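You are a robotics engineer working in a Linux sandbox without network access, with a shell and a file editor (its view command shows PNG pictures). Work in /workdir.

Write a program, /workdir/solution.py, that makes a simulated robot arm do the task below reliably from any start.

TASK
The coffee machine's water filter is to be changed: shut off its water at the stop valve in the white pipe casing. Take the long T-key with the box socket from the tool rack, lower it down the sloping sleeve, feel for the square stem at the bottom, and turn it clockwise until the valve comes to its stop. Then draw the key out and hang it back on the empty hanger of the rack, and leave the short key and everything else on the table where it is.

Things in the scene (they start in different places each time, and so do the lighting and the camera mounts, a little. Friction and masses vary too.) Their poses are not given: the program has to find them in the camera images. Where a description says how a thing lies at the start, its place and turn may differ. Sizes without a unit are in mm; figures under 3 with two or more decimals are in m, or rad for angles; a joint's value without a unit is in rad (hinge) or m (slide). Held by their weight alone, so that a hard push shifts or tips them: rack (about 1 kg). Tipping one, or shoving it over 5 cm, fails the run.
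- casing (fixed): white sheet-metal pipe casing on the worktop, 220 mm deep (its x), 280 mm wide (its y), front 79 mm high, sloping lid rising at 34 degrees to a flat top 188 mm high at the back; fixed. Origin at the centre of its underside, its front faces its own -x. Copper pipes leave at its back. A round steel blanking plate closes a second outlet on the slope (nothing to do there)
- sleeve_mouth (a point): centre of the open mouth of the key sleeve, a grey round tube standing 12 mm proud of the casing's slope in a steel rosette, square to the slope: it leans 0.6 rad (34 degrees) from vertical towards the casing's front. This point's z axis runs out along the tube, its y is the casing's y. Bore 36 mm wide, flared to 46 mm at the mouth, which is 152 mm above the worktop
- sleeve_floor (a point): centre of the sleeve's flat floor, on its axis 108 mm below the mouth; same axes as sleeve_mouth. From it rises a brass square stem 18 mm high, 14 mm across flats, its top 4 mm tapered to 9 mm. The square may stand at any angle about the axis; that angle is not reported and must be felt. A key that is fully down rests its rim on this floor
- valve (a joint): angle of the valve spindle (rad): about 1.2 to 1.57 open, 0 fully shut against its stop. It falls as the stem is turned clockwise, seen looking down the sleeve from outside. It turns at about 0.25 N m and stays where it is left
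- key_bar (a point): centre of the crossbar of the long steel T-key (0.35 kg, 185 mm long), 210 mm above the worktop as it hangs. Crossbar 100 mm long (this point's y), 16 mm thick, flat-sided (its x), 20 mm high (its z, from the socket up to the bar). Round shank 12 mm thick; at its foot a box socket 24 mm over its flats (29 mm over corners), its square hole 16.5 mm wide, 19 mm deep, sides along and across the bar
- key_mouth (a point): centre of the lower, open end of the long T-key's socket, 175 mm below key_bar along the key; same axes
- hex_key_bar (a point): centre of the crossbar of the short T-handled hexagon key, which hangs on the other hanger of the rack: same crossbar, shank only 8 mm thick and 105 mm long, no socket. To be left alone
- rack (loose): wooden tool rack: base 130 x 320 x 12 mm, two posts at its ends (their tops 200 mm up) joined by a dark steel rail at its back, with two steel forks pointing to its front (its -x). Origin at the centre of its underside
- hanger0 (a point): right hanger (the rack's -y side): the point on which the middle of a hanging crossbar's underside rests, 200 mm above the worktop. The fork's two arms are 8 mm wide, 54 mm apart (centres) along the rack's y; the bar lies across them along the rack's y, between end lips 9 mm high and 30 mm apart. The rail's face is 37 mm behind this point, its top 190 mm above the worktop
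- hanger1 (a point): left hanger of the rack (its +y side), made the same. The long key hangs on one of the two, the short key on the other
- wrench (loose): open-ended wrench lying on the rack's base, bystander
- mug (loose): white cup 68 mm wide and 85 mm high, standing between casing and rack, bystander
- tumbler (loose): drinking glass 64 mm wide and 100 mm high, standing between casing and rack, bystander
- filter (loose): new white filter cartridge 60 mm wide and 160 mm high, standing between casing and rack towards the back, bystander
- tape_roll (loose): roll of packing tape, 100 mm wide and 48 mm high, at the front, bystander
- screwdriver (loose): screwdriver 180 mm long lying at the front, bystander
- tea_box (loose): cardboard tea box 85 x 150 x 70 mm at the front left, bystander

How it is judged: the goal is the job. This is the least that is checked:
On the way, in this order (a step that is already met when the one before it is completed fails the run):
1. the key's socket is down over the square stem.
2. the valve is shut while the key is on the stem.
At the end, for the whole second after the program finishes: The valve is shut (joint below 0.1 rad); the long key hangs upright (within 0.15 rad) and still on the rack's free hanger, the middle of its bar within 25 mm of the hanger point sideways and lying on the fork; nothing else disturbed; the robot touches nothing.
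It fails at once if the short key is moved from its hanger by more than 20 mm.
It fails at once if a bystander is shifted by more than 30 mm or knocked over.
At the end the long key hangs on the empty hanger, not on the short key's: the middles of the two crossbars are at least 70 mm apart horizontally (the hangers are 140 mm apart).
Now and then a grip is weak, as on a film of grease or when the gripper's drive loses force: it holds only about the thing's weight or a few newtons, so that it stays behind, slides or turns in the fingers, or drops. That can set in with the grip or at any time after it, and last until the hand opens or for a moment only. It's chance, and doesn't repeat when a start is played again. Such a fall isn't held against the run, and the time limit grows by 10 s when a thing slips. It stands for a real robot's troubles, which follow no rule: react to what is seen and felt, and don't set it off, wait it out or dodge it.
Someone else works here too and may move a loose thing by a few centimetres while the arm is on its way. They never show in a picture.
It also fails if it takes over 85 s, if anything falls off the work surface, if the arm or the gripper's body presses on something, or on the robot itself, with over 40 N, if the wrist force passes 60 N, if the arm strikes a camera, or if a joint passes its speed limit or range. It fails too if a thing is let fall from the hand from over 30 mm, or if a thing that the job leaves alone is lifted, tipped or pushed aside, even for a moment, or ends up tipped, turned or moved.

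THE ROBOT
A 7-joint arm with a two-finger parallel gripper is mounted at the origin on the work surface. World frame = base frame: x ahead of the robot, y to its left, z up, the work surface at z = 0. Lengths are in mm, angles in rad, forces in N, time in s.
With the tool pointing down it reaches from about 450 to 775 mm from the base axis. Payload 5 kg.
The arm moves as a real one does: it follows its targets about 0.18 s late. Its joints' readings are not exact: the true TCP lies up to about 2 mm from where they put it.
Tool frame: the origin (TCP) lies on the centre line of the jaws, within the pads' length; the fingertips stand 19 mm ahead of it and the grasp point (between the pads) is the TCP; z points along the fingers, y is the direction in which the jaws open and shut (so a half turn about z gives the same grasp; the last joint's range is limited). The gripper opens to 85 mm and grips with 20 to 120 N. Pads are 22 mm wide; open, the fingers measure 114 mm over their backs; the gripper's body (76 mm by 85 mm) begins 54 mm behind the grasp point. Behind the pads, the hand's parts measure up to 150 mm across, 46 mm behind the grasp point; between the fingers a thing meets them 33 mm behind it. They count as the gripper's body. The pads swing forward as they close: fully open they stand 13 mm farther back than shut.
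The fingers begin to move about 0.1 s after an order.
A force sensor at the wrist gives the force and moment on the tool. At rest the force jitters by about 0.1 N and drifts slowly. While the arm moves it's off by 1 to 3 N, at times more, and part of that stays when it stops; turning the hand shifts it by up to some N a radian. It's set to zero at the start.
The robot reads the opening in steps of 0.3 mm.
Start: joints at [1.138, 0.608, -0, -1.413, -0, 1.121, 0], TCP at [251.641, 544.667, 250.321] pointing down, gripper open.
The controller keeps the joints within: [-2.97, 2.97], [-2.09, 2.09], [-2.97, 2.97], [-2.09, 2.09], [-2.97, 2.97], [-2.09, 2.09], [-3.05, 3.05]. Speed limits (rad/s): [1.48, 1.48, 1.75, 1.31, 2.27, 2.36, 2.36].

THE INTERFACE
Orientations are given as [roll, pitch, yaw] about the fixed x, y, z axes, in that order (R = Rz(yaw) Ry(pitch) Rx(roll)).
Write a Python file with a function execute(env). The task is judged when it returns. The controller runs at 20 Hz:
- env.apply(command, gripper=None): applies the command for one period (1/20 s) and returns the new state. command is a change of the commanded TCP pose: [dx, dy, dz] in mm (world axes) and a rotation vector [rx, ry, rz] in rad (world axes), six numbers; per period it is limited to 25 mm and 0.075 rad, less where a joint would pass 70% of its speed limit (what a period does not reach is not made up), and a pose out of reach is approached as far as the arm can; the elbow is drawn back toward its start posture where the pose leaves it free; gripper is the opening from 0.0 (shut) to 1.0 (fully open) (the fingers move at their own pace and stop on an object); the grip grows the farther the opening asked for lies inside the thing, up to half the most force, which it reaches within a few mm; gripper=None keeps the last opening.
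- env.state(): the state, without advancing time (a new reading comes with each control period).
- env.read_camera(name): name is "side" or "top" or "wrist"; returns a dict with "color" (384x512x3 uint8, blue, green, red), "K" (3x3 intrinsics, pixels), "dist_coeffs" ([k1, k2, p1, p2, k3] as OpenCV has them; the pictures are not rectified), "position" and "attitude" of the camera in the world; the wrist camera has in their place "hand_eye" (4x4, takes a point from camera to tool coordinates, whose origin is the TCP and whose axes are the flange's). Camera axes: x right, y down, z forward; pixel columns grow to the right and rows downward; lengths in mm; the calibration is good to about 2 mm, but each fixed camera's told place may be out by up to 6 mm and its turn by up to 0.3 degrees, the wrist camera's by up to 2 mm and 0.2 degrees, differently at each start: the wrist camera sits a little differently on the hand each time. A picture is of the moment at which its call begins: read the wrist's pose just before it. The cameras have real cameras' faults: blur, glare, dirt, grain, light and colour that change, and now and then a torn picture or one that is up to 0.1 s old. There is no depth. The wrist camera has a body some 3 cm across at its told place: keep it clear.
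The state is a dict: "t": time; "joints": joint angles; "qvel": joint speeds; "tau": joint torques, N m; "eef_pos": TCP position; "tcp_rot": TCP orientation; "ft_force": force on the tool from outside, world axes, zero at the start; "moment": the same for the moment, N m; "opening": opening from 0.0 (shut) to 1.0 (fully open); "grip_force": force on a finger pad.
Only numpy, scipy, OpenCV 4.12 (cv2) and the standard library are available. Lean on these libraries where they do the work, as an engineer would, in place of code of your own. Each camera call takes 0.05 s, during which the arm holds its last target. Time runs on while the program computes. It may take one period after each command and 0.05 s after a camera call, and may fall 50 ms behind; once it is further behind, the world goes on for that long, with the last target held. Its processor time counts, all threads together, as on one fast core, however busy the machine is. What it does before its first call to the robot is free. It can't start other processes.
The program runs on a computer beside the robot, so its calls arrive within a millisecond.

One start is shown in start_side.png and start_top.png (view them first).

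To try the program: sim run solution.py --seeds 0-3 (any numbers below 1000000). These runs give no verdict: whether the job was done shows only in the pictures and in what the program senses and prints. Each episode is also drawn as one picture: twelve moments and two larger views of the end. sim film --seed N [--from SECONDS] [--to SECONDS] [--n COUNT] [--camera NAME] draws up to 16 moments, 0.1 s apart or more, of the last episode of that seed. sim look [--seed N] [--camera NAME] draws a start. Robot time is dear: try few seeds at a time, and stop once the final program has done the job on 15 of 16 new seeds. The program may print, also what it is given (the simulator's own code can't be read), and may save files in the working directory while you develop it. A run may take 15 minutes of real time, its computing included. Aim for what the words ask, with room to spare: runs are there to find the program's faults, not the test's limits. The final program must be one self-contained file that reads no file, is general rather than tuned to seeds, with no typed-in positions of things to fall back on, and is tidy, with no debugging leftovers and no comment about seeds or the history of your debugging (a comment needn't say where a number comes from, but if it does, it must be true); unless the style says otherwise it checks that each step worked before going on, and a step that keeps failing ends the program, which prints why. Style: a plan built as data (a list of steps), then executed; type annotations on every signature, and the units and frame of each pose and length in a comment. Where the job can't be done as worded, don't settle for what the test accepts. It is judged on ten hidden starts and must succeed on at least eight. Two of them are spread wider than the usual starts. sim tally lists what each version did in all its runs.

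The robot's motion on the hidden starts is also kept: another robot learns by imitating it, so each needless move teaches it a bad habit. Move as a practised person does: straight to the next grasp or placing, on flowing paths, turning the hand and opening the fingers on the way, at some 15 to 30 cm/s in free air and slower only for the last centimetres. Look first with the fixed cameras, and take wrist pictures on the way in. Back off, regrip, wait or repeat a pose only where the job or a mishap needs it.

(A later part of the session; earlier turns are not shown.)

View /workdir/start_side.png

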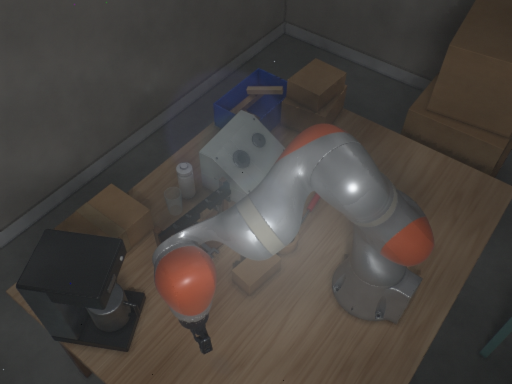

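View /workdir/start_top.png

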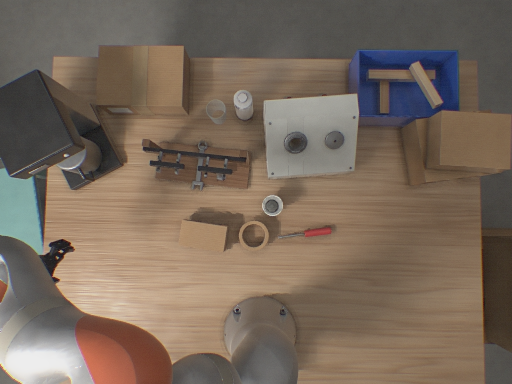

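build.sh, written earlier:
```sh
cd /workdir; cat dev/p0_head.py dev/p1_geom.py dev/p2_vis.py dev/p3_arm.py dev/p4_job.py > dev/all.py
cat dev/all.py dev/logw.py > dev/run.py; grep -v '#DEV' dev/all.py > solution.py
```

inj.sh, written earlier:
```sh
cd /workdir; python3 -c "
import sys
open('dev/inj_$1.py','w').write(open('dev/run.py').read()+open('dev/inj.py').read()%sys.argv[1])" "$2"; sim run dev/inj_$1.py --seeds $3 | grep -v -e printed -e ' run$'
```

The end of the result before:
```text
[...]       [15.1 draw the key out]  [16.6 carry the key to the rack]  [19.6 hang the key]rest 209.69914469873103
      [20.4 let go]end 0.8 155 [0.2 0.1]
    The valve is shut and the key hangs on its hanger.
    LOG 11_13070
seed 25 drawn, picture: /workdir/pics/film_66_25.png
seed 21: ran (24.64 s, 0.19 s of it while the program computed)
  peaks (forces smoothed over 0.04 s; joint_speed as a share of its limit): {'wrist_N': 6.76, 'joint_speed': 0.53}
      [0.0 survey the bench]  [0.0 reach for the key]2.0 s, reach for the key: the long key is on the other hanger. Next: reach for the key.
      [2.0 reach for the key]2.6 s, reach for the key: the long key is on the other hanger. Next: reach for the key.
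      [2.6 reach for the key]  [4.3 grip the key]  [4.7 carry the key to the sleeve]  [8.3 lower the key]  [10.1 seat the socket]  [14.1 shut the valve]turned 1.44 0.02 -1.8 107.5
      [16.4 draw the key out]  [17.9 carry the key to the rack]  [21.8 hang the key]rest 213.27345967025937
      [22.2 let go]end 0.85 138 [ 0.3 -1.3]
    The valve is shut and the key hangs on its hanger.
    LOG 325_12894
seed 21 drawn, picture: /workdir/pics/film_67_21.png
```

```bash
cd /workdir; python3 dev/show.py 325_12894 0 5|cut -c1-220; cp w.png w0.png; python3 dev/show.py 11_13070 11 22 | cut -c1-110; cp z.png z0.png; python3 dev/show.py 360_12923 3.9 7 | cut -c1-100
```

View /workdir/z0.png

View /workdir/w0.png

View /workdir/pics/film_65_24.png

```text

 0.00 p-1 step survey the bench 
 0.00 p0 top 0.79/313 [526.2 270.1   0. ] -0.546 | 0.83/129 [ 618.6 -238.2   -0.1] -0.163 | sock -1 0.92/16 | 0.00/0 | 0.12/19 | sock 1 0.00/5 | 0.00/0 | 0.26/24 | 
 0.00 p0 step reach for the key 
 1.09 p1 rack 0.52/23 [524.  261.2   0.1] -0.601 | 
 1.39 p2 rack 0.42/70 [517.3 262.4  -0. ] -0.513 | 
 1.69 p3 rack 0.33/148 [521.  261.4  -0.1] -0.557 | 
 1.99 p4 rack 0.59/139 [521.8 261.8  -0.2] -0.559 | sock -1 0.34/44 | 0.42/28 | 0.24/28 | sock 1 0.00/0 | 0.00/0 | 0.00/0 | ev 0.01 
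 1.99 p4 step reach for the key 
 2.14 p5 rack 0.67/137 [522.1 261.6  -0.6] -0.556 | sock -1 0.67/30 | 0.39/15 | 0.00/10 | sock 1 0.00/0 | 0.00/0 | 0.00/0 | ev 0.01 
 2.29 p6 rack 0.74/135 [522.9 261.7  -0.7] -0.562 | sock -1 0.63/16 | 0.00/10 | 0.00/0 | sock 1 0.00/0 | 0.00/0 | 0.00/0 | ev 0.01 
 2.44 p7 rack 0.73/131 [522.9 262.2  -0.7] -0.559 | sock -1 0.89/29 | 0.76/17 | 0.00/8 | sock 1 0.00/0 | 0.00/0 | 0.00/0 | ev 0.01 
 2.59 p8 rack 0.71/132 [522.5 262.3  -0.9] -0.557 | sock -1 0.82/39 | 0.79/17 | 0.60/20 | sock 1 0.00/0 | 0.00/0 | 0.00/0 | ev -0.14 
 2.59 p8 step reach for the key 
 2.74 p9 rack 0.71/140 [522.3 262.6  -0.6] -0.556 | sock -1 0.86/39 | 0.87/17 | 0.50/31 | sock 1 0.00/0 | 0.00/0 | 0.00/0 | ev -0.24 
 2.89 p10 rack 0.69/139 [521.5 262.8  -0.5] -0.554 | sock -1 0.76/27 | 0.00/7 | 0.66/41 | sock 1 0.00/0 | 0.00/0 | 0.00/0 | ev -0.42 
 3.04 p11 rack 0.75/140 [520.3 262.6  -0.8] -0.549 | sock -1 0.75/27 | 0.00/7 | 0.74/37 | sock 1 0.00/0 | 0.00/0 | 0.00/0 | ev -0.64 
 3.19 p12 rack 0.70/138 [520.1 262.7  -0.3] -0.549 | sock -1 0.68/39 | 0.66/16 | 0.48/30 | sock 1 0.00/0 | 0.00/0 | 0.00/0 | ev -0.73 
 3.34 p13 rack 0.75/141 [520.4 262.9  -0. ] -0.547 | sock -1 0.82/40 | 0.65/23 | 0.58/23 | sock 1 0.00/0 | 0.00/0 | 0.00/0 | ev -1.12 
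 3.49 p14 rack 0.69/142 [521.  262.6  -0.2] -0.552 | sock -1 0.83/43 | 0.62/30 | 0.39/22 | sock 1 0.00/0 | 0.00/0 | 0.00/0 | ev -1.46 
 3.64 p15 rack 0.65/146 [521.6 262.9   0.1] -0.554 | sock -1 0.83/43 | 0.81/30 | 0.37/24 | sock 1 0.00/0 | 0.00/0 | 0.00/0 | ev -1.61 
 3.79 p16 rack 0.67/152 [521.6 263.2  -0.1] -0.554 | sock -1 0.85/45 | 0.80/30 | 0.34/30 | sock 1 0.00/0 | 0.00/0 | 0.00/0 | ev -1.76 
 3.94 p17 rack 0.59/144 [521.3 263.1  -0.4] -0.553 | sock -1 0.92/48 | 0.79/32 | 0.59/36 | sock 1 0.00/0 | 0.00/0 | 0.00/0 | ev -2.1 
 4.29 p17 step grip the key 
 4.69 p17 step carry the key to the sleeve 

12.43 p19 step shut the valve 
15.08 p19 step draw the key out 
15.83 p20 held r-0.1 0.66/27 [-0.1 -1.1 -0.6] 0.000 | 
16.13 p21 held r-0.1 0.61/28 [-0.1 -1.  -0.6] 0.000 | 
16.43 p22 held r-0.1 0.76/28 [-0.1 -1.1 -0.6] 0.000 | 
16.63 p22 step carry the key to the rack 
16.73 p23 held r-0.3 0.73/117 [ 0.4 -1.2 -0.5] 0.000 | rack 0.70/274 [512.5 158.7   1. ] 0.155 | 
16.93 p24 held r0.1 0.59/116 [ 0.1 -1.1 -0.7] 0.000 | rack 0.70/251 [512.7 159.9   1.2] 0.153 | 
17.08 p25 held r-0.2 0.75/116 [ 0.2 -1.2 -0.7] 0.000 | rack 0.73/258 [512.8 160.4   1.2] 0.151 | 
17.38 p26 held r0.1 0.80/117 [ 0.1 -1.4 -0.6] 0.000 | rack 0.72/285 [511.6 159.4   1.5] 0.148 | 
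17.68 p27 held r-0.7 0.75/117 [-0.  -1.3 -0.6] 0.000 | rack 0.76/272 [511.1 160.4   0.3] 0.151 | 
17.98 p28 held r-0.5 0.74/117 [ 0.1 -1.5 -0.7] 0.000 | rack 0.81/240 [509.9 159.1   0.9] 0.150 | 
18.28 p29 held r-0.8 0.63/117 [-0.  -1.6 -0.6] 0.000 | rack 0.81/231 [509.2 159.6  -0. ] 0.153 | 
18.58 p30 held r-0.8 0.60/117 [ 0.1 -1.7 -0.9] 0.000 | rack 0.78/203 [509.1 157.7   0.9] 0.154 | 
18.73 p31 held r-0.1 0.65/117 [-0.2 -1.3 -0.7] 0.000 | rack 0.75/185 [509.3 157.2   1.2] 0.155 | 
18.88 p32 held r0.2 0.60/117 [ 0.1 -1.6 -1. ] 0.000 | rack 0.76/140 [509.7 158.2   0.7] 0.153 | 
19.03 p33 held r-0.1 0.73/117 [-0.  -1.9 -1.1] 0.000 | rack 0.73/118 [509.9 158.7   0.4] 0.154 | 
19.18 p34 held r0.4 0.65/117 [-0.1 -1.8 -1.2] 0.000 | rack 0.69/96 [510.3 158.7   0.5] 0.150 | 
19.33 p35 held r0.5 0.73/116 [ 0.1 -2.  -1.1] 0.000 | rack 0.69/83 [510.  158.2   0.7] 0.155 | 
19.58 p35 step hang the key 
20.43 p35 step let go 
21.43 p36 rack 0.65/225 [510.6 159.4   0.4] 0.153 | 

 3.99 p8 step grip the key 
 4.39 p8 step carry the key to the sleeve 
 4.79 p9 held r1.5 0.56/129 [ -1.5  -1.  -23.1] 0.000 | casing 0.00/0 [565.5 311.2 152. ] -0.005 | 
 5.09 p10 held r5.3 0.23/139 [  1.2   0.2 -33. ] -0.000 | casing 0.00/0 [565.5 311.2 152. ] -0.005 |
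 5.29 p10 step look for the key
```

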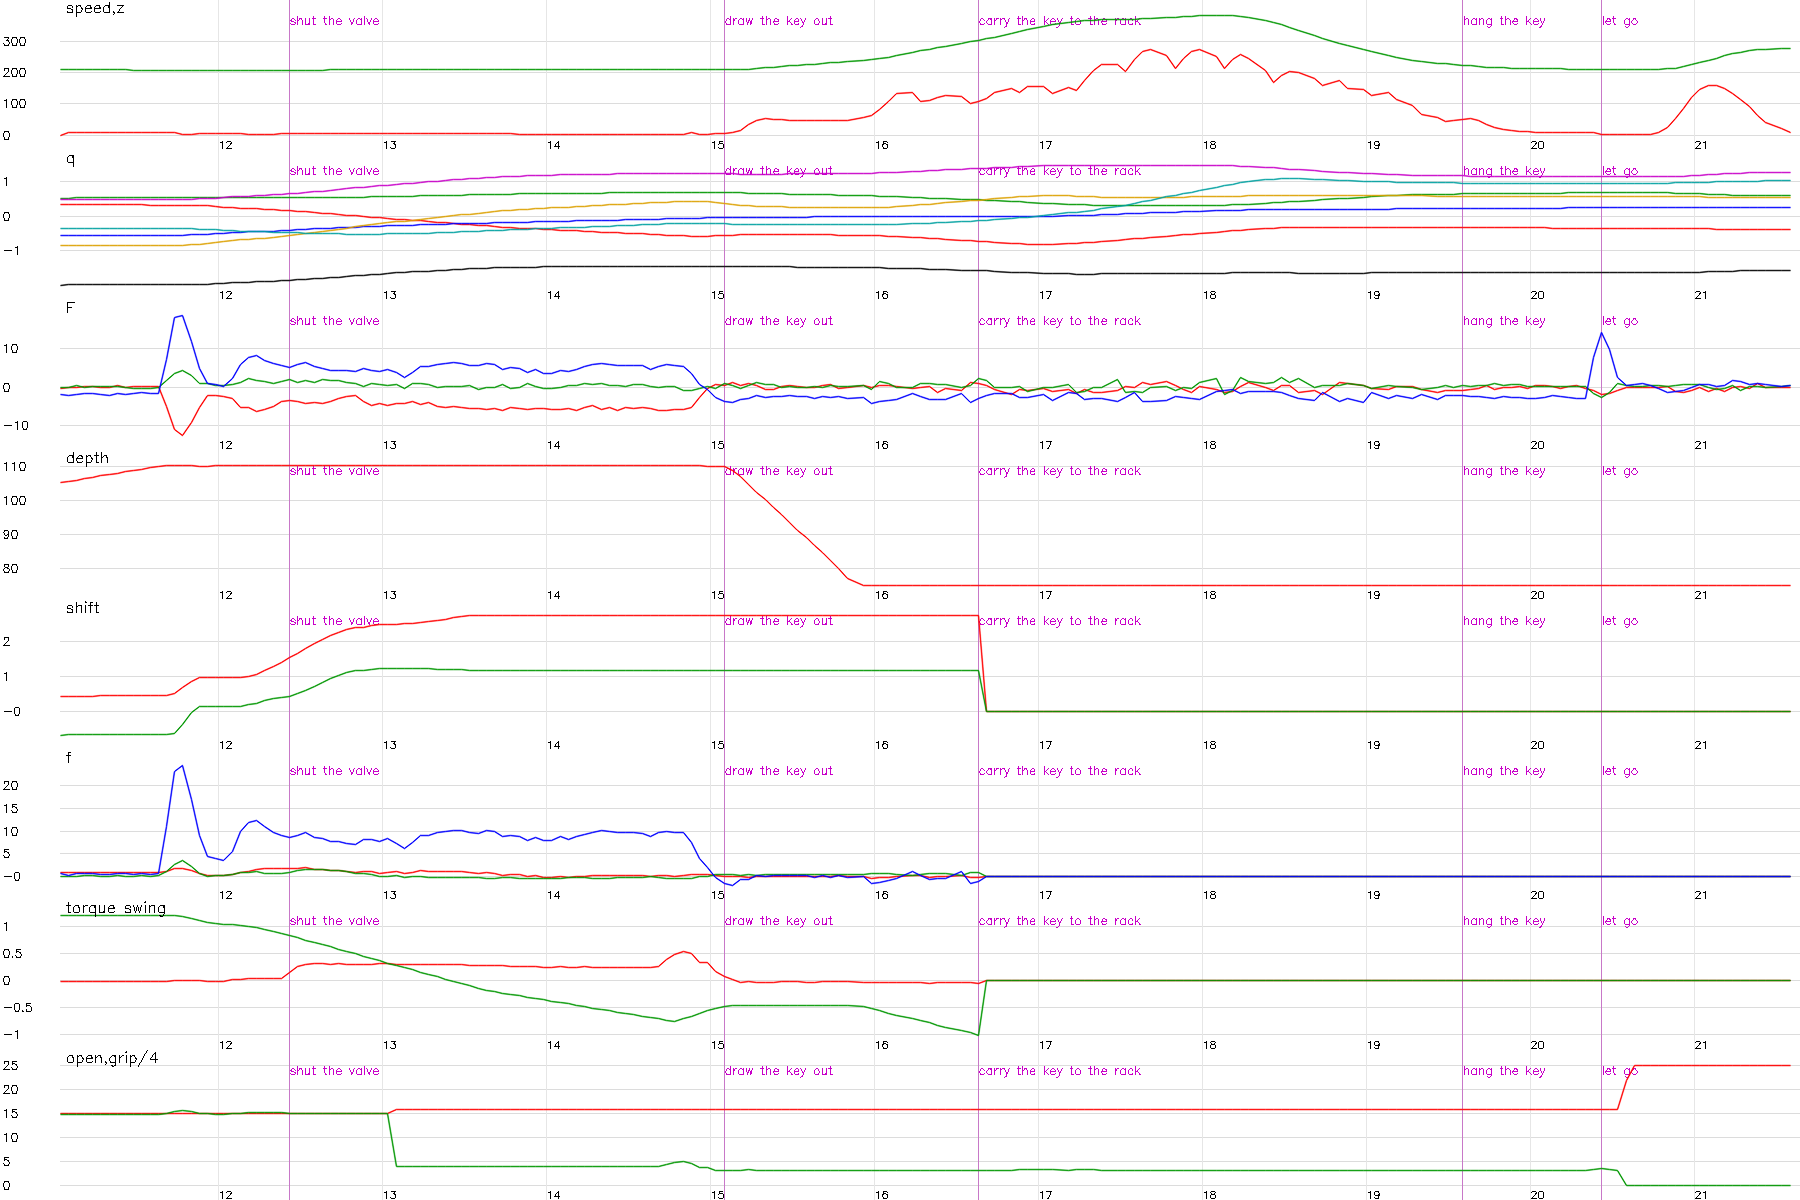

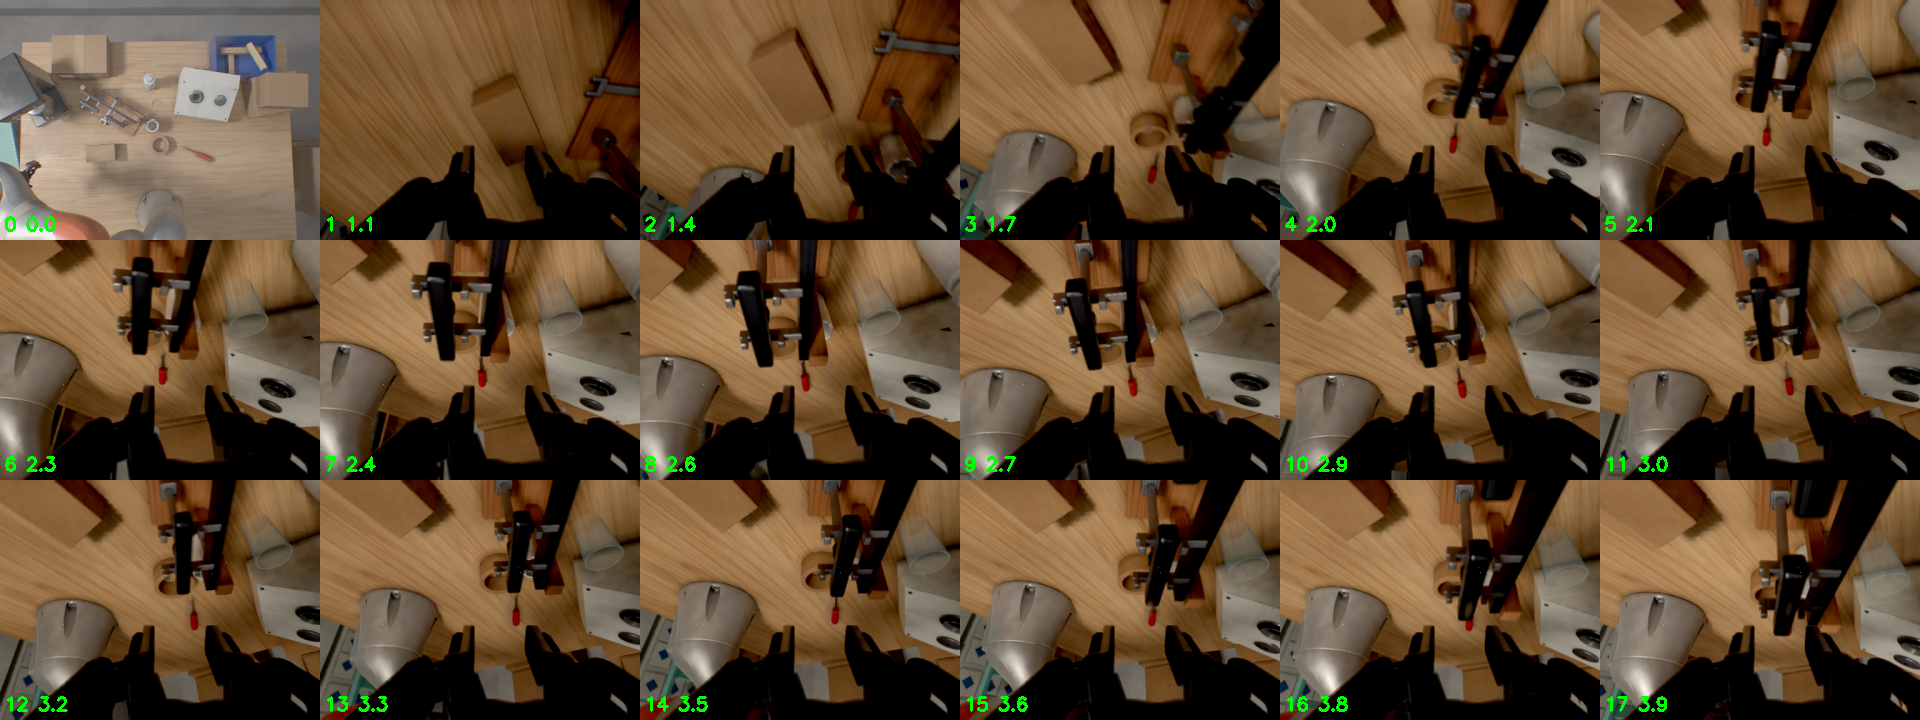

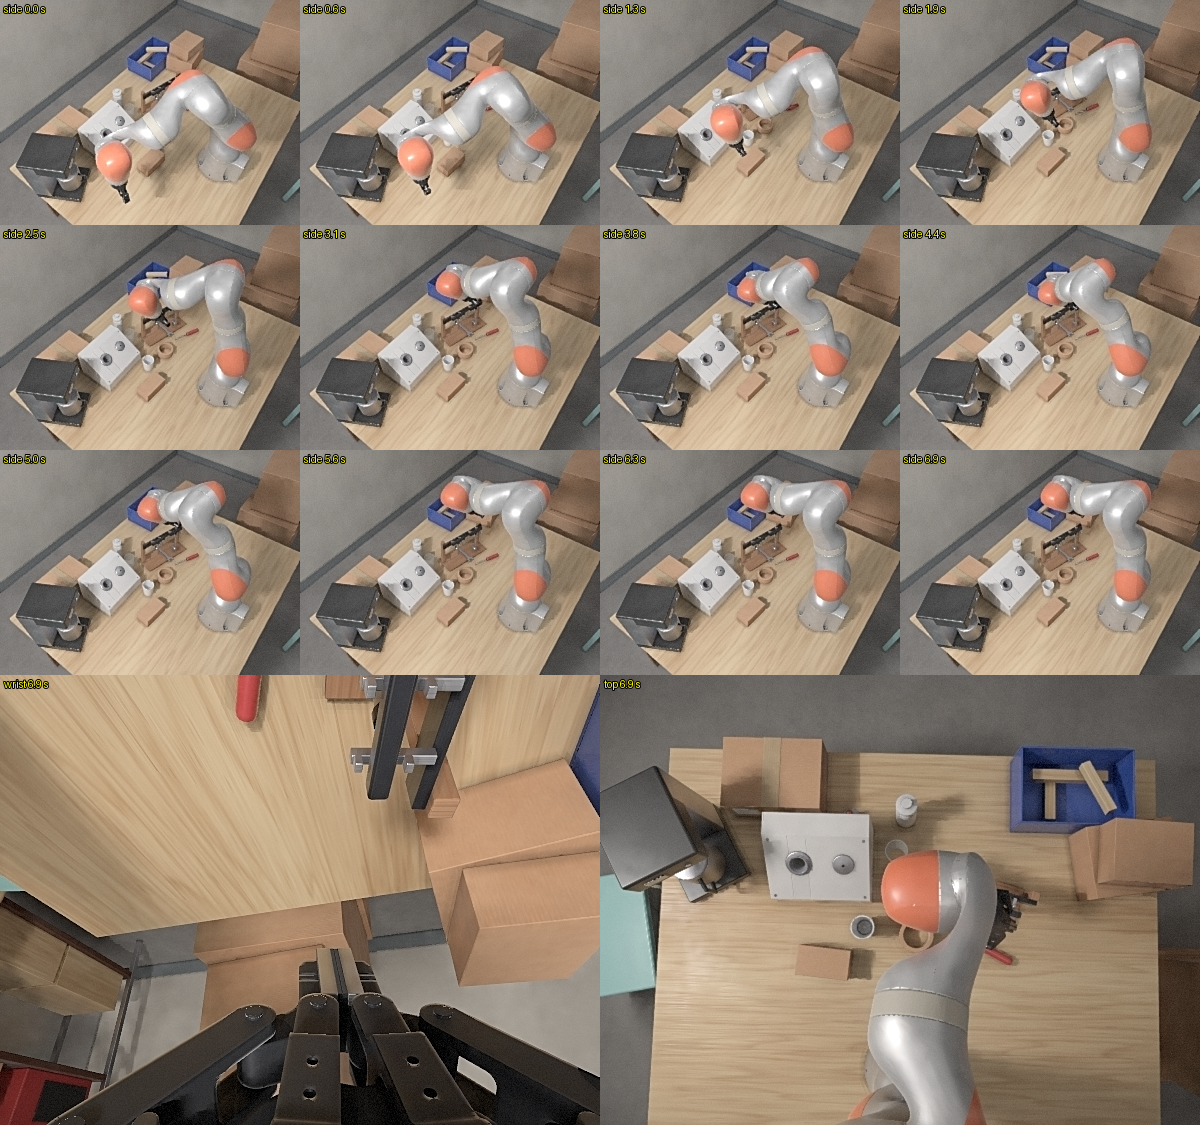

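```bash
cd /workdir && cat dev/p0_head.py dev/p1_geom.py dev/p2_vis.py dev/p3_arm.py
```

```bash
cd /workdir && wc dev/p4_job.py && head -c 29000 dev/p4_job.py
```

```bash
cd /workdir && tail -c +29001 dev/p4_job.py; cat dev/build.sh dev/inj.sh; ls dev
```

```text
"""Shut the stop valve in the pipe casing with the long T-key, and hang the key back on the rack.

The sleeve leans towards the robot, and the elbow cannot fold far enough to put the hand in line with it.
The crossbar is therefore gripped at a slant, and the hand circles the key's axis as it turns the valve.

Units: mm, rad, s, N, N m. A pose is a 4x4 matrix that takes points from a frame to its parent. Frames:
  world   the robot's base frame
  tool    origin at the TCP, z along the fingers, y across the jaws
  key     origin in the middle of the crossbar, y along it towards the hand, z from the socket to the bar
  rack    origin on the worktop midway between the hangers, x towards the rail, z up
  casing  origin in the middle of its underside, x towards its back, z up
  sleeve  origin in the middle of the mouth, z out along the tube, y as the casing's
"""
from __future__ import annotations

from collections import Counter, deque
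from collections.abc import Callable, Iterable, Sequence
from dataclasses import dataclass
from functools import cache
from itertools import accumulate, product, takewhile
from typing import Any

import cv2
import numpy as np
from numpy.linalg import inv, norm
from numpy.typing import ArrayLike
from scipy.ndimage import maximum_filter
from scipy.optimize import brentq
from scipy.spatial.transform import Rotation

Array = np.ndarray
UP = np.array([0.0, 0.0, 1.0])

# The robot.
PERIOD = 0.05  # s
FOLLOW_LAG = 0.17  # s by which the arm follows its targets
SERVO_LAG = 0.13  # s, the part of that lag that a command can make up for
UPPER_ARM, FOREARM = 420.0, 400.0  # mm
JOINTS = ((0, (0, 0, 1)), (360, (0, 1, 0)), (0, (0, 0, 1)), (UPPER_ARM, (0, -1, 0)),
          (0, (0, 0, 1)), (FOREARM, (0, 1, 0)), (0, (0, 0, 1)))  # offset along the link (mm), axis; link frames
JOINT_SPEEDS = np.array([1.48, 1.48, 1.75, 1.31, 2.27, 2.36, 2.36])  # rad/s
SHOULDER = np.array([0.0, 0.0, 360.0])  # mm, world
HAND_LENGTH = 280.4  # mm, wrist centre to TCP
SPAN_LIMITS = (420.0, 790.0)  # mm, shoulder to wrist centre: what a plan may use
SPAN_STOPS = (414.5, 800.0)  # mm, shoulder to wrist centre: what a command may use
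BEND_LIMITS = (0.45, 1.95)  # rad of joint 6 that a plan may use; a straight wrist is singular
BEND_STOP = 2.0  # rad of joint 6 that a command may use
SENSOR = (0.0, 0.0, -198.0)  # mm, tool: the point about which the moment is reported
HAND_MOMENT = 1.126  # N m, the hand's weight times its lever from the sensor
JAW_TRAVEL = 85.0  # mm
FINGER_PROFILE = ((-1.5, 18), (12, 18), (40, -30), (-1.5, -50), (70, -50))  # mm, tool: y beyond the pad, z
PALM_EDGE = (0.0, 0.0, -12.0)  # mm, tool: the wrist picture below this point is not used
HAND_BALLS = np.array([(76, -15, -123, 22), (0, 0, -90, 45), (0, 0, -160, 52),
                       (0, 0, -220, 58), (0, 0, -280, 75)])  # mm, tool: centre and radius; the camera first

# Motion.
TURN_RADIUS = 230.0  # mm of path that one radian of turning counts for
ACCELERATION = 900.0  # mm/s^2
BRAKING = 450.0  # mm/s^2
FREE_SPEED = 300.0  # mm/s
FEEL_SPEED = 8.0  # mm/s at which a hard contact is sought
LOOK_INTERVAL = 0.28  # s between wrist pictures on the way

# The things.
BAR_HALF = (7.5, 49.0, 9.2)  # mm, key: the crossbar's outline, less its rounded edges
KEY_LENGTH = 175.0  # mm, crossbar to socket mouth
KEY_TIP = (0.0, 0.0, -KEY_LENGTH)  # mm, key
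KEY_BALANCE = (0.0, 0.0, -60.0)  # mm, key: centre of mass
KEY_WEIGHT = 3.43  # N
HANGER_Y = 70.0  # mm, rack
BAR_HEIGHT = 210.0  # mm, rack: middle of a hanging crossbar
STEM_DEPTH = 90.0  # mm from the sleeve's mouth down to the top of the stem
FLOOR_DEPTH = 108.0  # mm from the sleeve's mouth down to its floor
RESTING_TILT = 0.13  # rad by which a key that is let go in the sleeve leans down the slope

# Handling.
SLANT = 0.7  # rad between the hand and the key
JAWS_READY = 38.0  # mm, open enough for the bar and narrow enough for the rail
PRESS = 9.0  # N along the key while feeling for the stem
TOUCH = 4.0  # N along the key that counts as contact
DRAG = 0.14  # N m about the key that means the stem is being driven
STOP_RISE = 0.2  # N m above the running torque that means the valve is at its stop
LEAST_TURN = 1.0  # rad; a stop that comes sooner than this is doubted
EDGE_CONTRAST = 0.1  # relative change of brightness at which an edge counts half


class Mishap(Exception):
    """A step did not work. `resume` names the step to go on with, if not the step's own fallback."""

    def __init__(self, reason: str, resume: str | None = None) -> None:
        super().__init__(reason)
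        self.resume = resume


# ---------------------------------------------------------------- geometry

def pose(position: ArrayLike = (0, 0, 0), turn: ArrayLike = (0, 0, 0)) -> Array:
    """4x4 pose from a position (mm) and a rotation vector (rad), both in the parent frame."""
    matrix = np.eye(4)
    matrix[:3, :3] = cv2.Rodrigues(np.array(turn, float))[0]
    matrix[:3, 3] = position
    return matrix


def pose_rpy(position: ArrayLike, rpy: ArrayLike) -> Array:
    """4x4 pose from a position (mm) and roll, pitch, yaw (rad), both in the parent frame."""
    return pose(position, Rotation.from_euler("xyz", rpy).as_rotvec())


def yawed(angle: float) -> Array:
    """Pose turned by `angle` (rad) about z."""
    return pose(turn=(0, 0, angle))


def yaw_of(frame: Array) -> float:
    """Heading (rad) of a frame whose y axis is about level in its parent."""
    return float(np.arctan2(-frame[0, 1], frame[1, 1]))


def turn_between(start: Array, end: Array) -> Array:
    """Rotation vector (rad, parent axes) that takes the attitude of `start` to that of `end`."""
    return Rotation.from_matrix(end[:3, :3] @ start[:3, :3].T).as_rotvec()


def place(frame: Array, points: ArrayLike) -> Array:
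    """Points (mm) given in `frame`, expressed in its parent."""
    return np.asarray(points) @ frame[:3, :3].T + frame[:3, 3]


def unit(vectors: Array) -> Array:
    """Vectors scaled to length one along the last axis."""
    return vectors / (norm(vectors, axis=-1, keepdims=True) + 1e-9)


def middle_pose(frames: Sequence[Array]) -> Array:
    """Componentwise median of nearby poses (mm, common parent frame)."""
    last = frames[-1]
    result = pose(turn=np.median([turn_between(last, frame) for frame in frames], axis=0)) @ last
    result[:3, 3] = np.median([frame[:3, 3] for frame in frames], axis=0)
    return result


SLEEVE = pose((-24.6, 51, 152), (0, -0.6, 0))  # sleeve frame, mm, casing
GRASP = pose_rpy((0, 4, 0), (np.pi, SLANT, np.pi / 2))  # TCP on the crossbar, mm, key
UPRIGHT = pose_rpy((0, 0, 0), (np.pi, 0, np.pi / 2))  # as GRASP, but with no slant


# ---------------------------------------------------------------- shapes and vision

@dataclass(frozen=True)
class Box:
    """Block between two corners (mm, the thing's frame)."""
    low: tuple[float, float, float]
    high: tuple[float, float, float]


@dataclass(frozen=True)
class Shape:
    """Outline model. Each row of `edges`: point (mm), tangent, normals of its two faces; thing's frame."""
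    edges: Array
    solids: tuple[Box, ...]


SOCKET_BOX = Box((-12, -12, -KEY_LENGTH), (12, 12, -145))  # mm, key


def edge_rows(start: ArrayLike, end: ArrayLike, face_a: ArrayLike, face_b: ArrayLike, spacing: float) -> Array:
    """Samples about `spacing` mm apart on the straight edge from `start` to `end` (mm, thing's frame)."""
    span = np.subtract(end, start)
    count = max(3, round(norm(span) / spacing))
    points = start + np.outer((np.arange(count) + 1) / (count + 1), span)
    return np.c_[points, np.tile(np.r_[unit(span), face_a, face_b], (count, 1))]


def box_edges(box: Box, spacing: float) -> Array:
    """Samples about `spacing` mm apart on the twelve edges of a box."""
    rows, axes, corners = [], np.eye(3), (box.low, box.high)
    for along, side_a, side_b in product(range(3), (0, 1), (0, 1)):
        a, b = (along + 1) % 3, (along + 2) % 3
        base = axes[a] * corners[side_a][a] + axes[b] * corners[side_b][b]
        rows.append(edge_rows(base + axes[along] * box.low[along], base + axes[along] * box.high[along],
                              axes[a] * (2 * side_a - 1), axes[b] * (2 * side_b - 1), spacing))
    return np.vstack(rows)


def disc_edges(frame: Array, radius: float, count: int) -> Array:
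    """Samples on the rim of a flat disc (radius in mm) in the xy plane of `frame` (thing's frame)."""
    angles = np.linspace(0, 2 * np.pi, count, endpoint=False)
    out = np.outer(np.cos(angles), frame[:3, 0]) + np.outer(np.sin(angles), frame[:3, 1])
    up = frame[:3, 2]
    return np.c_[frame[:3, 3] + radius * out, np.cross(up, out), 0.01 * out + up, 0.01 * out - up]


def rod_edges(radius: float, bottom: float, top: float, spacing: float) -> Array:
    """Samples along a round rod on the z axis (mm, thing's frame), taken as a prism of 16 sides."""
    around = [np.array([np.cos(a), np.sin(a), 0]) for a in np.arange(33) * np.pi / 16]
    return np.vstack([edge_rows(radius * around[i] + (0, 0, bottom), radius * around[i] + (0, 0, top),
                                around[i - 1], around[i + 1], spacing) for i in range(1, 32, 2)])


def block_shape(parts: Sequence[tuple[Box, float]]) -> Shape:
    """Shape made of boxes, each with its sample spacing (mm)."""
    return Shape(np.vstack([box_edges(*part) for part in parts]), tuple(box for box, _ in parts))


def bar_box(centre: ArrayLike) -> Box:
    """A key's crossbar around `centre` (mm, thing's frame)."""
    return Box(tuple(np.subtract(centre, BAR_HALF)), tuple(np.add(centre, BAR_HALF)))


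def rack_shape(keyed: Sequence[int]) -> Shape:
    """The rack (mm, rack frame), with a crossbar on each hanger in `keyed` (-1 right, +1 left)."""
    parts = [(Box((37, -154, 160), (49, 154, 190)), 12.0), (Box((-33, -160, 0), (97, 160, 12)), 30.0)]
    for side in (-1, 1):
        parts.append((Box((50, 144.5 * side - 10, 12), (70.5, 144.5 * side + 10, 200)), 30.0))
        for arm in (HANGER_Y * side - 27, HANGER_Y * side + 27):
            parts.append((Box((-21.5, arm - 4, 190), (39.5, arm + 4, 200)), 5.0))
    return block_shape(parts + [(bar_box((0, HANGER_Y * side, BAR_HEIGHT)), 8.0) for side in keyed])


def casing_shape() -> Shape:
    """The casing's lid with rosette and blanking plate (mm, casing frame)."""
    front, crease, back, half = (-111, 79), (49, 188), (110, 188), 142.5
    slope, ahead, up = SLEEVE[:3, 2], np.array([1, 0, 0]), np.array([0, 0, 1])
    rows = [disc_edges(SLEEVE @ pose((0, 0, -12)), 37, 48), disc_edges(SLEEVE @ pose((0, -122, -12)), 31, 24),
            edge_rows((front[0], -half, front[1]), (front[0], half, front[1]), slope, -ahead, 12),
            edge_rows((front[0], -half, 0), (front[0], half, 0), -up, -ahead, 24),
            edge_rows((back[0], -half, back[1]), (back[0], half, back[1]), up, ahead, 12)]
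    for side, (start, end, face) in product((-1, 1), ((front, crease, slope), (crease, back, up))):
        rows.append(edge_rows((start[0], side * half, start[1]), (end[0], side * half, end[1]),
                              face, (0, side, 0), 12))
    return Shape(np.vstack(rows), ())


def key_shape(length: float) -> Shape:
    """The long key from its crossbar down to `length` mm below it (mm, key frame).

    The edges across it are sampled most densely: only they tell how far it has slid in the fingers.
    """
    boxes, shoulder = (bar_box((0, 0, 0)), SOCKET_BOX), SOCKET_BOX.high[2]
    fine, coarse = (np.vstack([box_edges(box, spacing) for box in boxes]) for spacing in (1.2, 3.5))
    fine = fine[(fine[:, 3] > 0.5) & (np.abs(fine[:, 0]) < 10)]
    fine[fine[:, 2] == shoulder, 6:12] = np.r_[UP, -UP]  # the socket's shoulder shows from any side
    edges = np.vstack([fine, coarse[coarse[:, 3] < 0.5], rod_edges(6, shoulder + 20, -10, 10)])
    return Shape(edges[edges[:, 2] >= -length], (*boxes, Box((-5.6, -2, shoulder), (5.6, 2, -10))))


@cache
def undistortion(intrinsics: tuple[float, ...], coefficients: tuple[float, ...], size: tuple[int, int]) -> tuple:
    """Maps that undistort a camera's pictures of `size` pixels."""
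    matrix = np.reshape(intrinsics, (3, 3))
    return cv2.initUndistortRectifyMap(matrix, np.array(coefficients), None, matrix, size, cv2.CV_16SC2)


class View:
    """One undistorted picture with its camera's pose (mm, world)."""

    def __init__(self, shot: dict, tool: Array | None = None, opening: float = 0.0) -> None:
        """`tool`: TCP pose (mm, world) and `opening` (mm) at the moment of a wrist picture."""
        self.intrinsics = np.asarray(shot["K"])
        maps = undistortion(tuple(self.intrinsics.flat), tuple(shot["dist_coeffs"]), shot["color"].shape[1::-1])
        colour = cv2.remap(shot["color"], *maps, cv2.INTER_LINEAR, borderMode=cv2.BORDER_REPLICATE)
        self.image = cv2.GaussianBlur(colour.astype(np.float32), (5, 5), 0.8) + 12
        self.free = np.zeros(colour.shape[:2], np.uint8)
        self.free[4:-4, 4:-4] = 1
        self.tool = tool
        self.camera = pose_rpy(shot["position"], shot["attitude"]) if tool is None else tool @ shot["hand_eye"]
        if tool is not None:
            for side in (-1, 1):
                finger = [(x, side * (opening / 2 + y), z) for x in (-13, 13) for y, z in FINGER_PROFILE]
                hull = cv2.convexHull(self.pixels(place(tool, finger)).astype(np.int32))
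                cv2.fillConvexPoly(self.free, hull, 0)
            self.free[int(self.pixels(place(tool, PALM_EDGE))[1]):] = 0

    def hide_key(self, key: Array) -> None:
        """Leave out the part of the picture that a key at `key` (mm, world) covers."""
        for half, top, bottom in (((11, 53), 12, -13), ((9, 10), 0, -145), ((16, 16), -142, -179)):
            corners = list(product((-half[0], half[0]), (-half[1], half[1]), (top, bottom)))
            cv2.fillConvexPoly(self.free, cv2.convexHull(self.pixels(place(key, corners)).astype(np.int32)), 0)

    def pixels(self, points: Array) -> Array:
        """Pixel (column, row) of points (mm, world)."""
        rays = (points - self.camera[:3, 3]) @ self.camera[:3, :3] @ self.intrinsics.T
        return rays[..., :2] / np.maximum(rays[..., 2:], 1.0)

    def shows(self, pixels: Array) -> Array:
        """Which pixels lie inside the picture and clear of the fingers."""
        column, row = np.clip(pixels, 0, np.array(self.free.shape[::-1]) - 1).astype(int).T
        return self.free[row, column] > 0

    def outline(self, shape: Shape, frame: Array) -> Array:
        """Rows of the shape's edges that form its visible outline when it is at `frame` (mm, world)."""
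        eye = place(inv(frame), self.camera[:3, 3])
        edges = shape.edges
        sight = eye - edges[:, :3]
        edges = edges[(sight * edges[:, 6:9]).sum(1) * (sight * edges[:, 9:12]).sum(1) < 0]
        edges = edges[self.shows(self.pixels(place(frame, edges[:, :3])))]
        if shape.solids:
            sight = unit(eye - edges[:, :3]) + 1e-9
            bounds = np.array([(box.low, box.high) for box in shape.solids])[:, :, None, :]
< truncated lines 301-333 >
...k = guess, np.zeros(6), np.asarray(slack) + 1e-6
    edges = view.outline(shape, guess)
    if len(edges) < 12:
        return Match(guess, 0.0, len(edges))
    for reach in reaches:
        points, normals, strength = view.contrast(edges, frame, reach + 1)
        left, mid, right = strength[:, :-2], strength[:, 1:-1], strength[:, 2:]
        offsets = np.arange(-reach, reach + 1)
        peaks = np.where((mid >= left) & (mid > right), mid, 0)
        best = np.arange(len(edges)), (np.sqrt(peaks) * np.exp(-0.5 * (offsets / reach) ** 2)).argmax(1)
        error = offsets[best[1]] + np.clip(
            0.5 * (right - left)[best] / ((2 * mid - left - right)[best] + 1e-6), -0.5, 0.5)
        quality = peaks[best] ** 2 / (peaks[best] ** 2 + EDGE_CONTRAST ** 2)
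        nudges = np.array([*(np.broadcast_to(axis, points.shape) for axis in frame[:3, :3].T),
                           *(np.cross(axis, points - frame[:3, 3]) for axis in frame[:3, :3].T)])
        jacobian = ((view.pixels(points + 1e-3 * nudges) - view.pixels(points)) * normals).sum(2).T * 1e3
        step = np.zeros(6)
        for scale in (reach, reach / 2, reach / 3):
            weighted = jacobian.T * (0.25 * quality / (1 + ((error - jacobian @ step) / scale) ** 2) ** 2)
            step = np.linalg.solve(weighted @ jacobian + np.diag(slack ** -2), weighted @ error - moved / slack ** 2)
        frame, moved = frame @ pose(step[:3], step[3:]), moved + step
    return Match(frame, float(np.mean(quality * (np.abs(error - jacobian @ step) < 1.3))), len(edges))


def best_fit(view: View, shape: Shape, guesses: Iterable[Array], slack: ArrayLike,
             reaches: Sequence[int] = (8, 5, 3, 2, 2)) -> Match:
    """The best supported of the fits from several guesses (mm, world); the rest as in fit_outline."""
    return max((fit_outline(view, shape, guess, slack, reaches) for guess in guesses),
               key=lambda match: match.support * match.samples ** 0.5, default=Match(np.eye(4), 0.0, 0))


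def edge_field(image: Array) -> Array:
    """Edges of a log-colour image as complex numbers: size 0 to 1, angle twice that of the gradient."""
    across, down = cv2.Sobel(image, -1, 1, 0, scale=1 / 8), cv2.Sobel(image, -1, 0, 1, scale=1 / 8)
    xx, yy, xy = (cv2.transform(a * b, np.ones((1, 3))) for a, b in ((across, across), (down, down), (across, down)))
    return (xx - yy + 2j * xy) / (xx + yy + EDGE_CONTRAST ** 2)


def search_table(view: View, shape: Shape, centre: Array, spread: tuple[float, float], turns: Array,
                 cell: float, count: int) -> list[Array]:
    """The `count` likeliest poses (mm, world) of a thing standing on the table.

    They lie within `spread` (mm, along its x and y) and `turns` (rad) of `centre`, on a grid of `cell` mm.
    """
    edges = view.outline(shape, centre)
    edges = edges[np.abs(edges[:, 5]) < 0.7]
    if len(edges) < 12:
        return []
    heights, level = np.unique(np.round(edges[:, 2] / cell) * cell, return_inverse=True)
    spots = np.array([np.round(place(yawed(turn), edges[:, :3])[:, :2] / cell) for turn in turns], int)
    span = np.round(np.divide(spread, cell)).astype(int)
    corner = spots.min((0, 1)) - span
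    size = tuple(spots.max((0, 1)) + span + 1 - corner)[::-1]
    camera = view.intrinsics @ (inv(view.camera) @ centre)[:3]
    image, fields = cv2.log(view.image), []
    for height in heights:
        plane = camera @ [[0, cell, cell * corner[0]], [cell, 0, cell * corner[1]], [0, 0, height], [0, 0, 1]]
        flat, free = (cv2.warpPerspective(layer, plane, size, flags=cv2.INTER_LINEAR | cv2.WARP_INVERSE_MAP,
                                          borderMode=cv2.BORDER_REPLICATE) for layer in (image, view.free))
        fields.append(edge_field(flat) * free)
    rows, columns = 2 * span + 1
    scores = np.zeros((len(turns), rows, columns), np.complex64)
    for score, turn, starts in zip(scores, turns, spots - span - corner):
        phases = np.exp(2j * (np.arctan2(edges[:, 4], edges[:, 3]) + turn)).tolist()
        for (row, column), phase, index in zip(starts.tolist(), phases, level):
            score += phase * fields[index][row:row + rows, column:column + columns]
    peaks = np.argwhere(scores.real == maximum_filter(scores.real, 5))
    peaks = peaks[np.argsort(-scores.real[tuple(peaks.T)])[:count]]
    return [centre @ pose((*((peak[1:] - span) * cell), 0), (0, 0, turns[peak[0]])) for peak in peaks]


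# ---------------------------------------------------------------- the arm

@dataclass(frozen=True)
class Via:
    """A TCP pose (mm, world) on a route, and the speed (mm/s) of the leg that leads to it."""
    tool: Array
    speed: float


def wrist_span(tool: Array) -> Array:
    """Vector (mm, world) from the shoulder to the wrist centre for a TCP pose (mm, world)."""
    return place(tool, (0, 0, -HAND_LENGTH)) - SHOULDER


def wrist_bend(tool: Array, elbow_side: Array = UP) -> float:
    """Angle (rad) of joint 6 for a TCP pose (mm, world), with the elbow towards `elbow_side` (world)."""
    span = wrist_span(tool)
    line = unit(span)
    along = (UPPER_ARM ** 2 - FOREARM ** 2 + span @ span) / (2 * norm(span))
    elbow = along * line + np.sqrt(max(UPPER_ARM ** 2 - along ** 2, 0)) * unit(elbow_side - elbow_side @ line * line)
    return float(np.arccos(unit(span - elbow) @ tool[:3, 2]))


def reach_margin(tool: Array) -> float:
    """About how far (mm) a TCP pose (mm, world) lies inside what elbow and wrist allow; negative outside."""
    span, bend = norm(wrist_span(tool)), wrist_bend(tool)
    return float(min(span - SPAN_LIMITS[0], SPAN_LIMITS[1] - span,
                     300 * (bend - BEND_LIMITS[0]), 300 * (BEND_LIMITS[1] - bend)))


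def within_reach(tool: Array, elbow_side: Array) -> Array:
    """The TCP pose (mm, world), shifted level if need be so that elbow and wrist stay off their stops."""
    span = wrist_span(tool)
    outward, radius = unit(span * (1, 1, 0)), norm(span[:2])
    nearest, farthest = np.sqrt(np.maximum(np.square(SPAN_STOPS) - span[2] ** 2, 1)) - radius

    def overbend(shift: float) -> float:
        return wrist_bend(pose(outward * shift) @ tool, elbow_side) - BEND_STOP

    shift = float(np.clip(0, nearest, farthest))
    if overbend(shift) > 0 > overbend(nearest):
        shift = brentq(overbend, nearest, shift, xtol=0.01)
    return pose(outward * shift) @ tool


def link_frames(joints: Array) -> list[Array]:
    """Pose (mm, world) of each link at its joint."""
    steps = (pose((0, 0, rise), np.multiply(axis, angle)) for angle, (rise, axis) in zip(joints, JOINTS))
    return list(accumulate(steps, np.matmul))


def inverse_jacobian(links: Sequence[Array]) -> Array:
    """Joint changes (rad) per change of the TCP pose (mm, rad; world), given the links' poses (mm, world)."""
    axes = np.array([link[:3, :3] @ axis for link, (_, axis) in zip(links, JOINTS)])
    levers = place(links[-1], (0, 0, HAND_LENGTH)) - np.array([link[:3, 3] for link in links])
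    return np.linalg.pinv(np.c_[np.cross(axes, levers), axes].T)


def difference(start: Array, end: Array) -> Array:
    """Shift (mm) and rotation vector (rad), world axes, from one TCP pose (mm, world) to another."""
    return np.r_[end[:3, 3] - start[:3, 3], turn_between(start, end)]


class Arm:
    """Keeps track of the commanded TCP pose and moves it along smooth routes.

    Routes are straight in path coordinates (mm): the TCP's position (world), then the tilt and the twist of
    the load, which is the key while it is held and otherwise the hand itself, both times TURN_RADIUS.
    """

    def __init__(self, env: Any) -> None:
        self.env = env
        self.state = env.state()
        self.target = self.tool  # commanded TCP pose, mm, world
        self.mount = UPRIGHT  # TCP pose in the load's frame, mm
        self.point = self.to_path(self.target)  # path coordinates, mm
        self.velocity = np.zeros(6)  # path coordinates, mm/s
        self.jaws = JAW_TRAVEL  # opening asked for, mm
        self.camera_error = 0.0  # mm along the tool's y by which the wrist camera's told place is out
        self.last_look = -np.inf  # s
        self.elbow_side = link_frames(self.state["joints"])[3][:3, 3] - SHOULDER  # mm, world
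        self.sent: deque[tuple[float, Array]] = deque(maxlen=8)  # recent times (s) and targets (mm, world)
        self.owed = 0.0  # s spent on pictures and not yet made up

    @property
    def tool(self) -> Array:
        """Measured TCP pose (mm, world)."""
        return pose_rpy(self.state["eef_pos"], self.state["tcp_rot"])

    @property
    def opening(self) -> float:
        """Measured gap between the pads (mm)."""
        return self.state["opening"] * JAW_TRAVEL

    @property
    def time(self) -> float:
        """Time (s) of the last reading."""
        return self.state["t"]

    def to_path(self, tool: Array, near: float = -np.pi / 2) -> Array:
        """Path coordinates (mm) of a TCP pose (mm, world), its twist within half a turn of `near` (rad)."""
        load = tool @ inv(self.mount)
        tilt = unit(np.cross(UP, load[:3, 2])) * np.arccos(min(load[2, 2], 1.0))
        twist = (yaw_of(pose(turn=-tilt) @ load) - near + np.pi) % (2 * np.pi) + near - np.pi
        return np.r_[tool[:3, 3], TURN_RADIUS * tilt[:2], TURN_RADIUS * twist]

    def from_path(self, point: Array) -> Array:
        """TCP pose (mm, world) at the given path coordinates (mm)."""
        tool = pose(turn=(*point[3:5] / TURN_RADIUS, 0)) @ yawed(point[5] / TURN_RADIUS) @ self.mount
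        tool[:3, 3] = point[:3]
        return tool

    def carry(self, mount: Array) -> None:
        """At rest: change the load; `mount` is the TCP pose (mm) in its frame."""
        self.mount, self.velocity = mount, np.zeros(6)
        self.point = self.to_path(self.target)

    def advance(self, change: Array, duration: float = PERIOD) -> None:
        """One period: move by `change` (path coordinates, mm; worth `duration` s) or as the joints allow."""
        joints = self.state["joints"]
        links = link_frames(joints + inverse_jacobian(link_frames(joints)) @ difference(self.tool, self.target))
        to_joints = inverse_jacobian(links)
        self.elbow_side += 0.1 * (links[3][:3, 3] - SHOULDER - self.elbow_side)
        for _ in range(4):
            goal = within_reach(self.from_path(self.point + change), self.elbow_side)
            step = difference(self.target, goal)
            excess = max(np.abs(to_joints @ step / JOINT_SPEEDS).max() / (0.58 * PERIOD),
                         norm(step[:3]) / 24, norm(step[3:]) / 0.072)
            if excess <= 1:
                break
            change, duration = change / (1.02 * excess), max(duration / (1.02 * excess), PERIOD)
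        self.point, self.velocity, self.target = self.point + change, change / duration, goal
        self.state = self.env.apply(step, self.jaws / JAW_TRAVEL)
        self.sent.append((self.time, goal))
        self.catch_up()

    def catch_up(self) -> None:
        """If the controller has cut a command short, take the loss off the pose believed to be commanded."""
        times, goals = zip(*self.sent)
        behind = [difference(goal, self.tool) for goal in goals]
        lost = np.array([np.interp(self.time - FOLLOW_LAG, times, column) for column in np.transpose(behind)])
        note("lost", norm(lost[:3]), norm(lost[3:]))  #DEV
        if norm(lost[:3]) > 5 + 0.04 * max(norm(self.velocity), norm(behind[0][:3]) / 0.3):
            print("catch up", self.time, lost)  #DEV
            for goal in goals:
                goal[:3, :3] = pose(turn=0.5 * lost[3:])[:3, :3] @ goal[:3, :3]
                goal[:3, 3] += 0.5 * lost[:3]
            self.point = self.to_path(self.target, self.point[5] / TURN_RADIUS)

    def send(self, tool: Array) -> None:
        """One period towards a TCP pose (mm, world)."""
        self.advance(self.to_path(tool, self.point[5] / TURN_RADIUS) - self.point)

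    def hold(self, periods: int = 1) -> None:
        """Brake, or stay, for some periods."""
        for _ in range(periods):
            self.advance(unit(self.velocity) * max(0, norm(self.velocity) - 2 * ACCELERATION * PERIOD) * PERIOD)

    def travel(self, route: Callable[[], Sequence[Via]], watch: Callable[[], bool] = lambda: True,
               end_speed: float = 0.0) -> None:
        """Follow a route with rounded corners, arriving at `end_speed` (mm/s).

        Both callbacks run in every period: the route may change on the way, and the arm waits at its end
        until `watch` returns True.
        """
        start, progress, deadline = self.point, 0.0, self.time + 9
        while self.time < deadline:
            ready, vias = watch(), route()
            points = np.array([start, *(self.to_path(via.tool) for via in vias)])
            marks = np.r_[0, np.cumsum(norm(np.diff(points, axis=0), axis=1) + 1e-6)]
            onward = np.minimum(np.interp(progress, range(len(marks)), marks) + np.arange(120), marks[-1])
            samples = np.array([np.interp(onward, marks, column) for column in points.T]).T
            far = norm(samples - self.point, axis=1) > 5 + 0.22 * norm(self.velocity)
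            aim = far.argmax() if far.any() else -1
            progress, gap = np.interp(onward[aim], marks, range(len(marks))), samples[aim] - self.point
            ahead = marks - onward[aim] + norm(gap)
            if ready and ahead[-1] < max(0.3, end_speed * PERIOD):
                return
            limits = [np.sqrt(via.speed ** 2 + 2 * BRAKING * max(ahead[leg], 0))
                      for leg, via in enumerate(vias) if ahead[leg + 1] >= 0]
            speed = min(*limits, np.sqrt((end_speed * ready) ** 2 + 2 * BRAKING * ahead[-1]), ahead[-1] / PERIOD)
            extra = min(self.owed, PERIOD / 2) if ahead[-1] > 25 else 0.0
            self.owed = max(self.owed - PERIOD / 2, 0.0)
            change = unit(gap) * speed - self.velocity
            change /= max(1.0, norm(change) / (ACCELERATION * PERIOD))
            self.advance((self.velocity + change) * (PERIOD + extra), PERIOD + extra)
        raise Mishap("the wrist camera did not confirm the place in time")

    def look(self, camera: str) -> View:
        """Take a picture; the wrist camera's is placed by the pose that the hand has at that moment."""
        self.state = self.env.state()
        shot = self.env.read_camera(camera)
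        if camera != "wrist":
            return View(shot)
        self.last_look, self.owed = self.time, PERIOD
        hand_eye = pose((0, -self.camera_error, 0)) @ shot["hand_eye"]
        return View({**shot, "hand_eye": hand_eye}, self.tool, self.opening)

    def glance(self) -> View | None:
        """A wrist picture, if it is time for the next one; they come more often as the hand slows."""
        interval = LOOK_INTERVAL if norm(self.velocity) > 180 else LOOK_INTERVAL / 2
        return self.look("wrist") if self.time - self.last_look > interval else None
```

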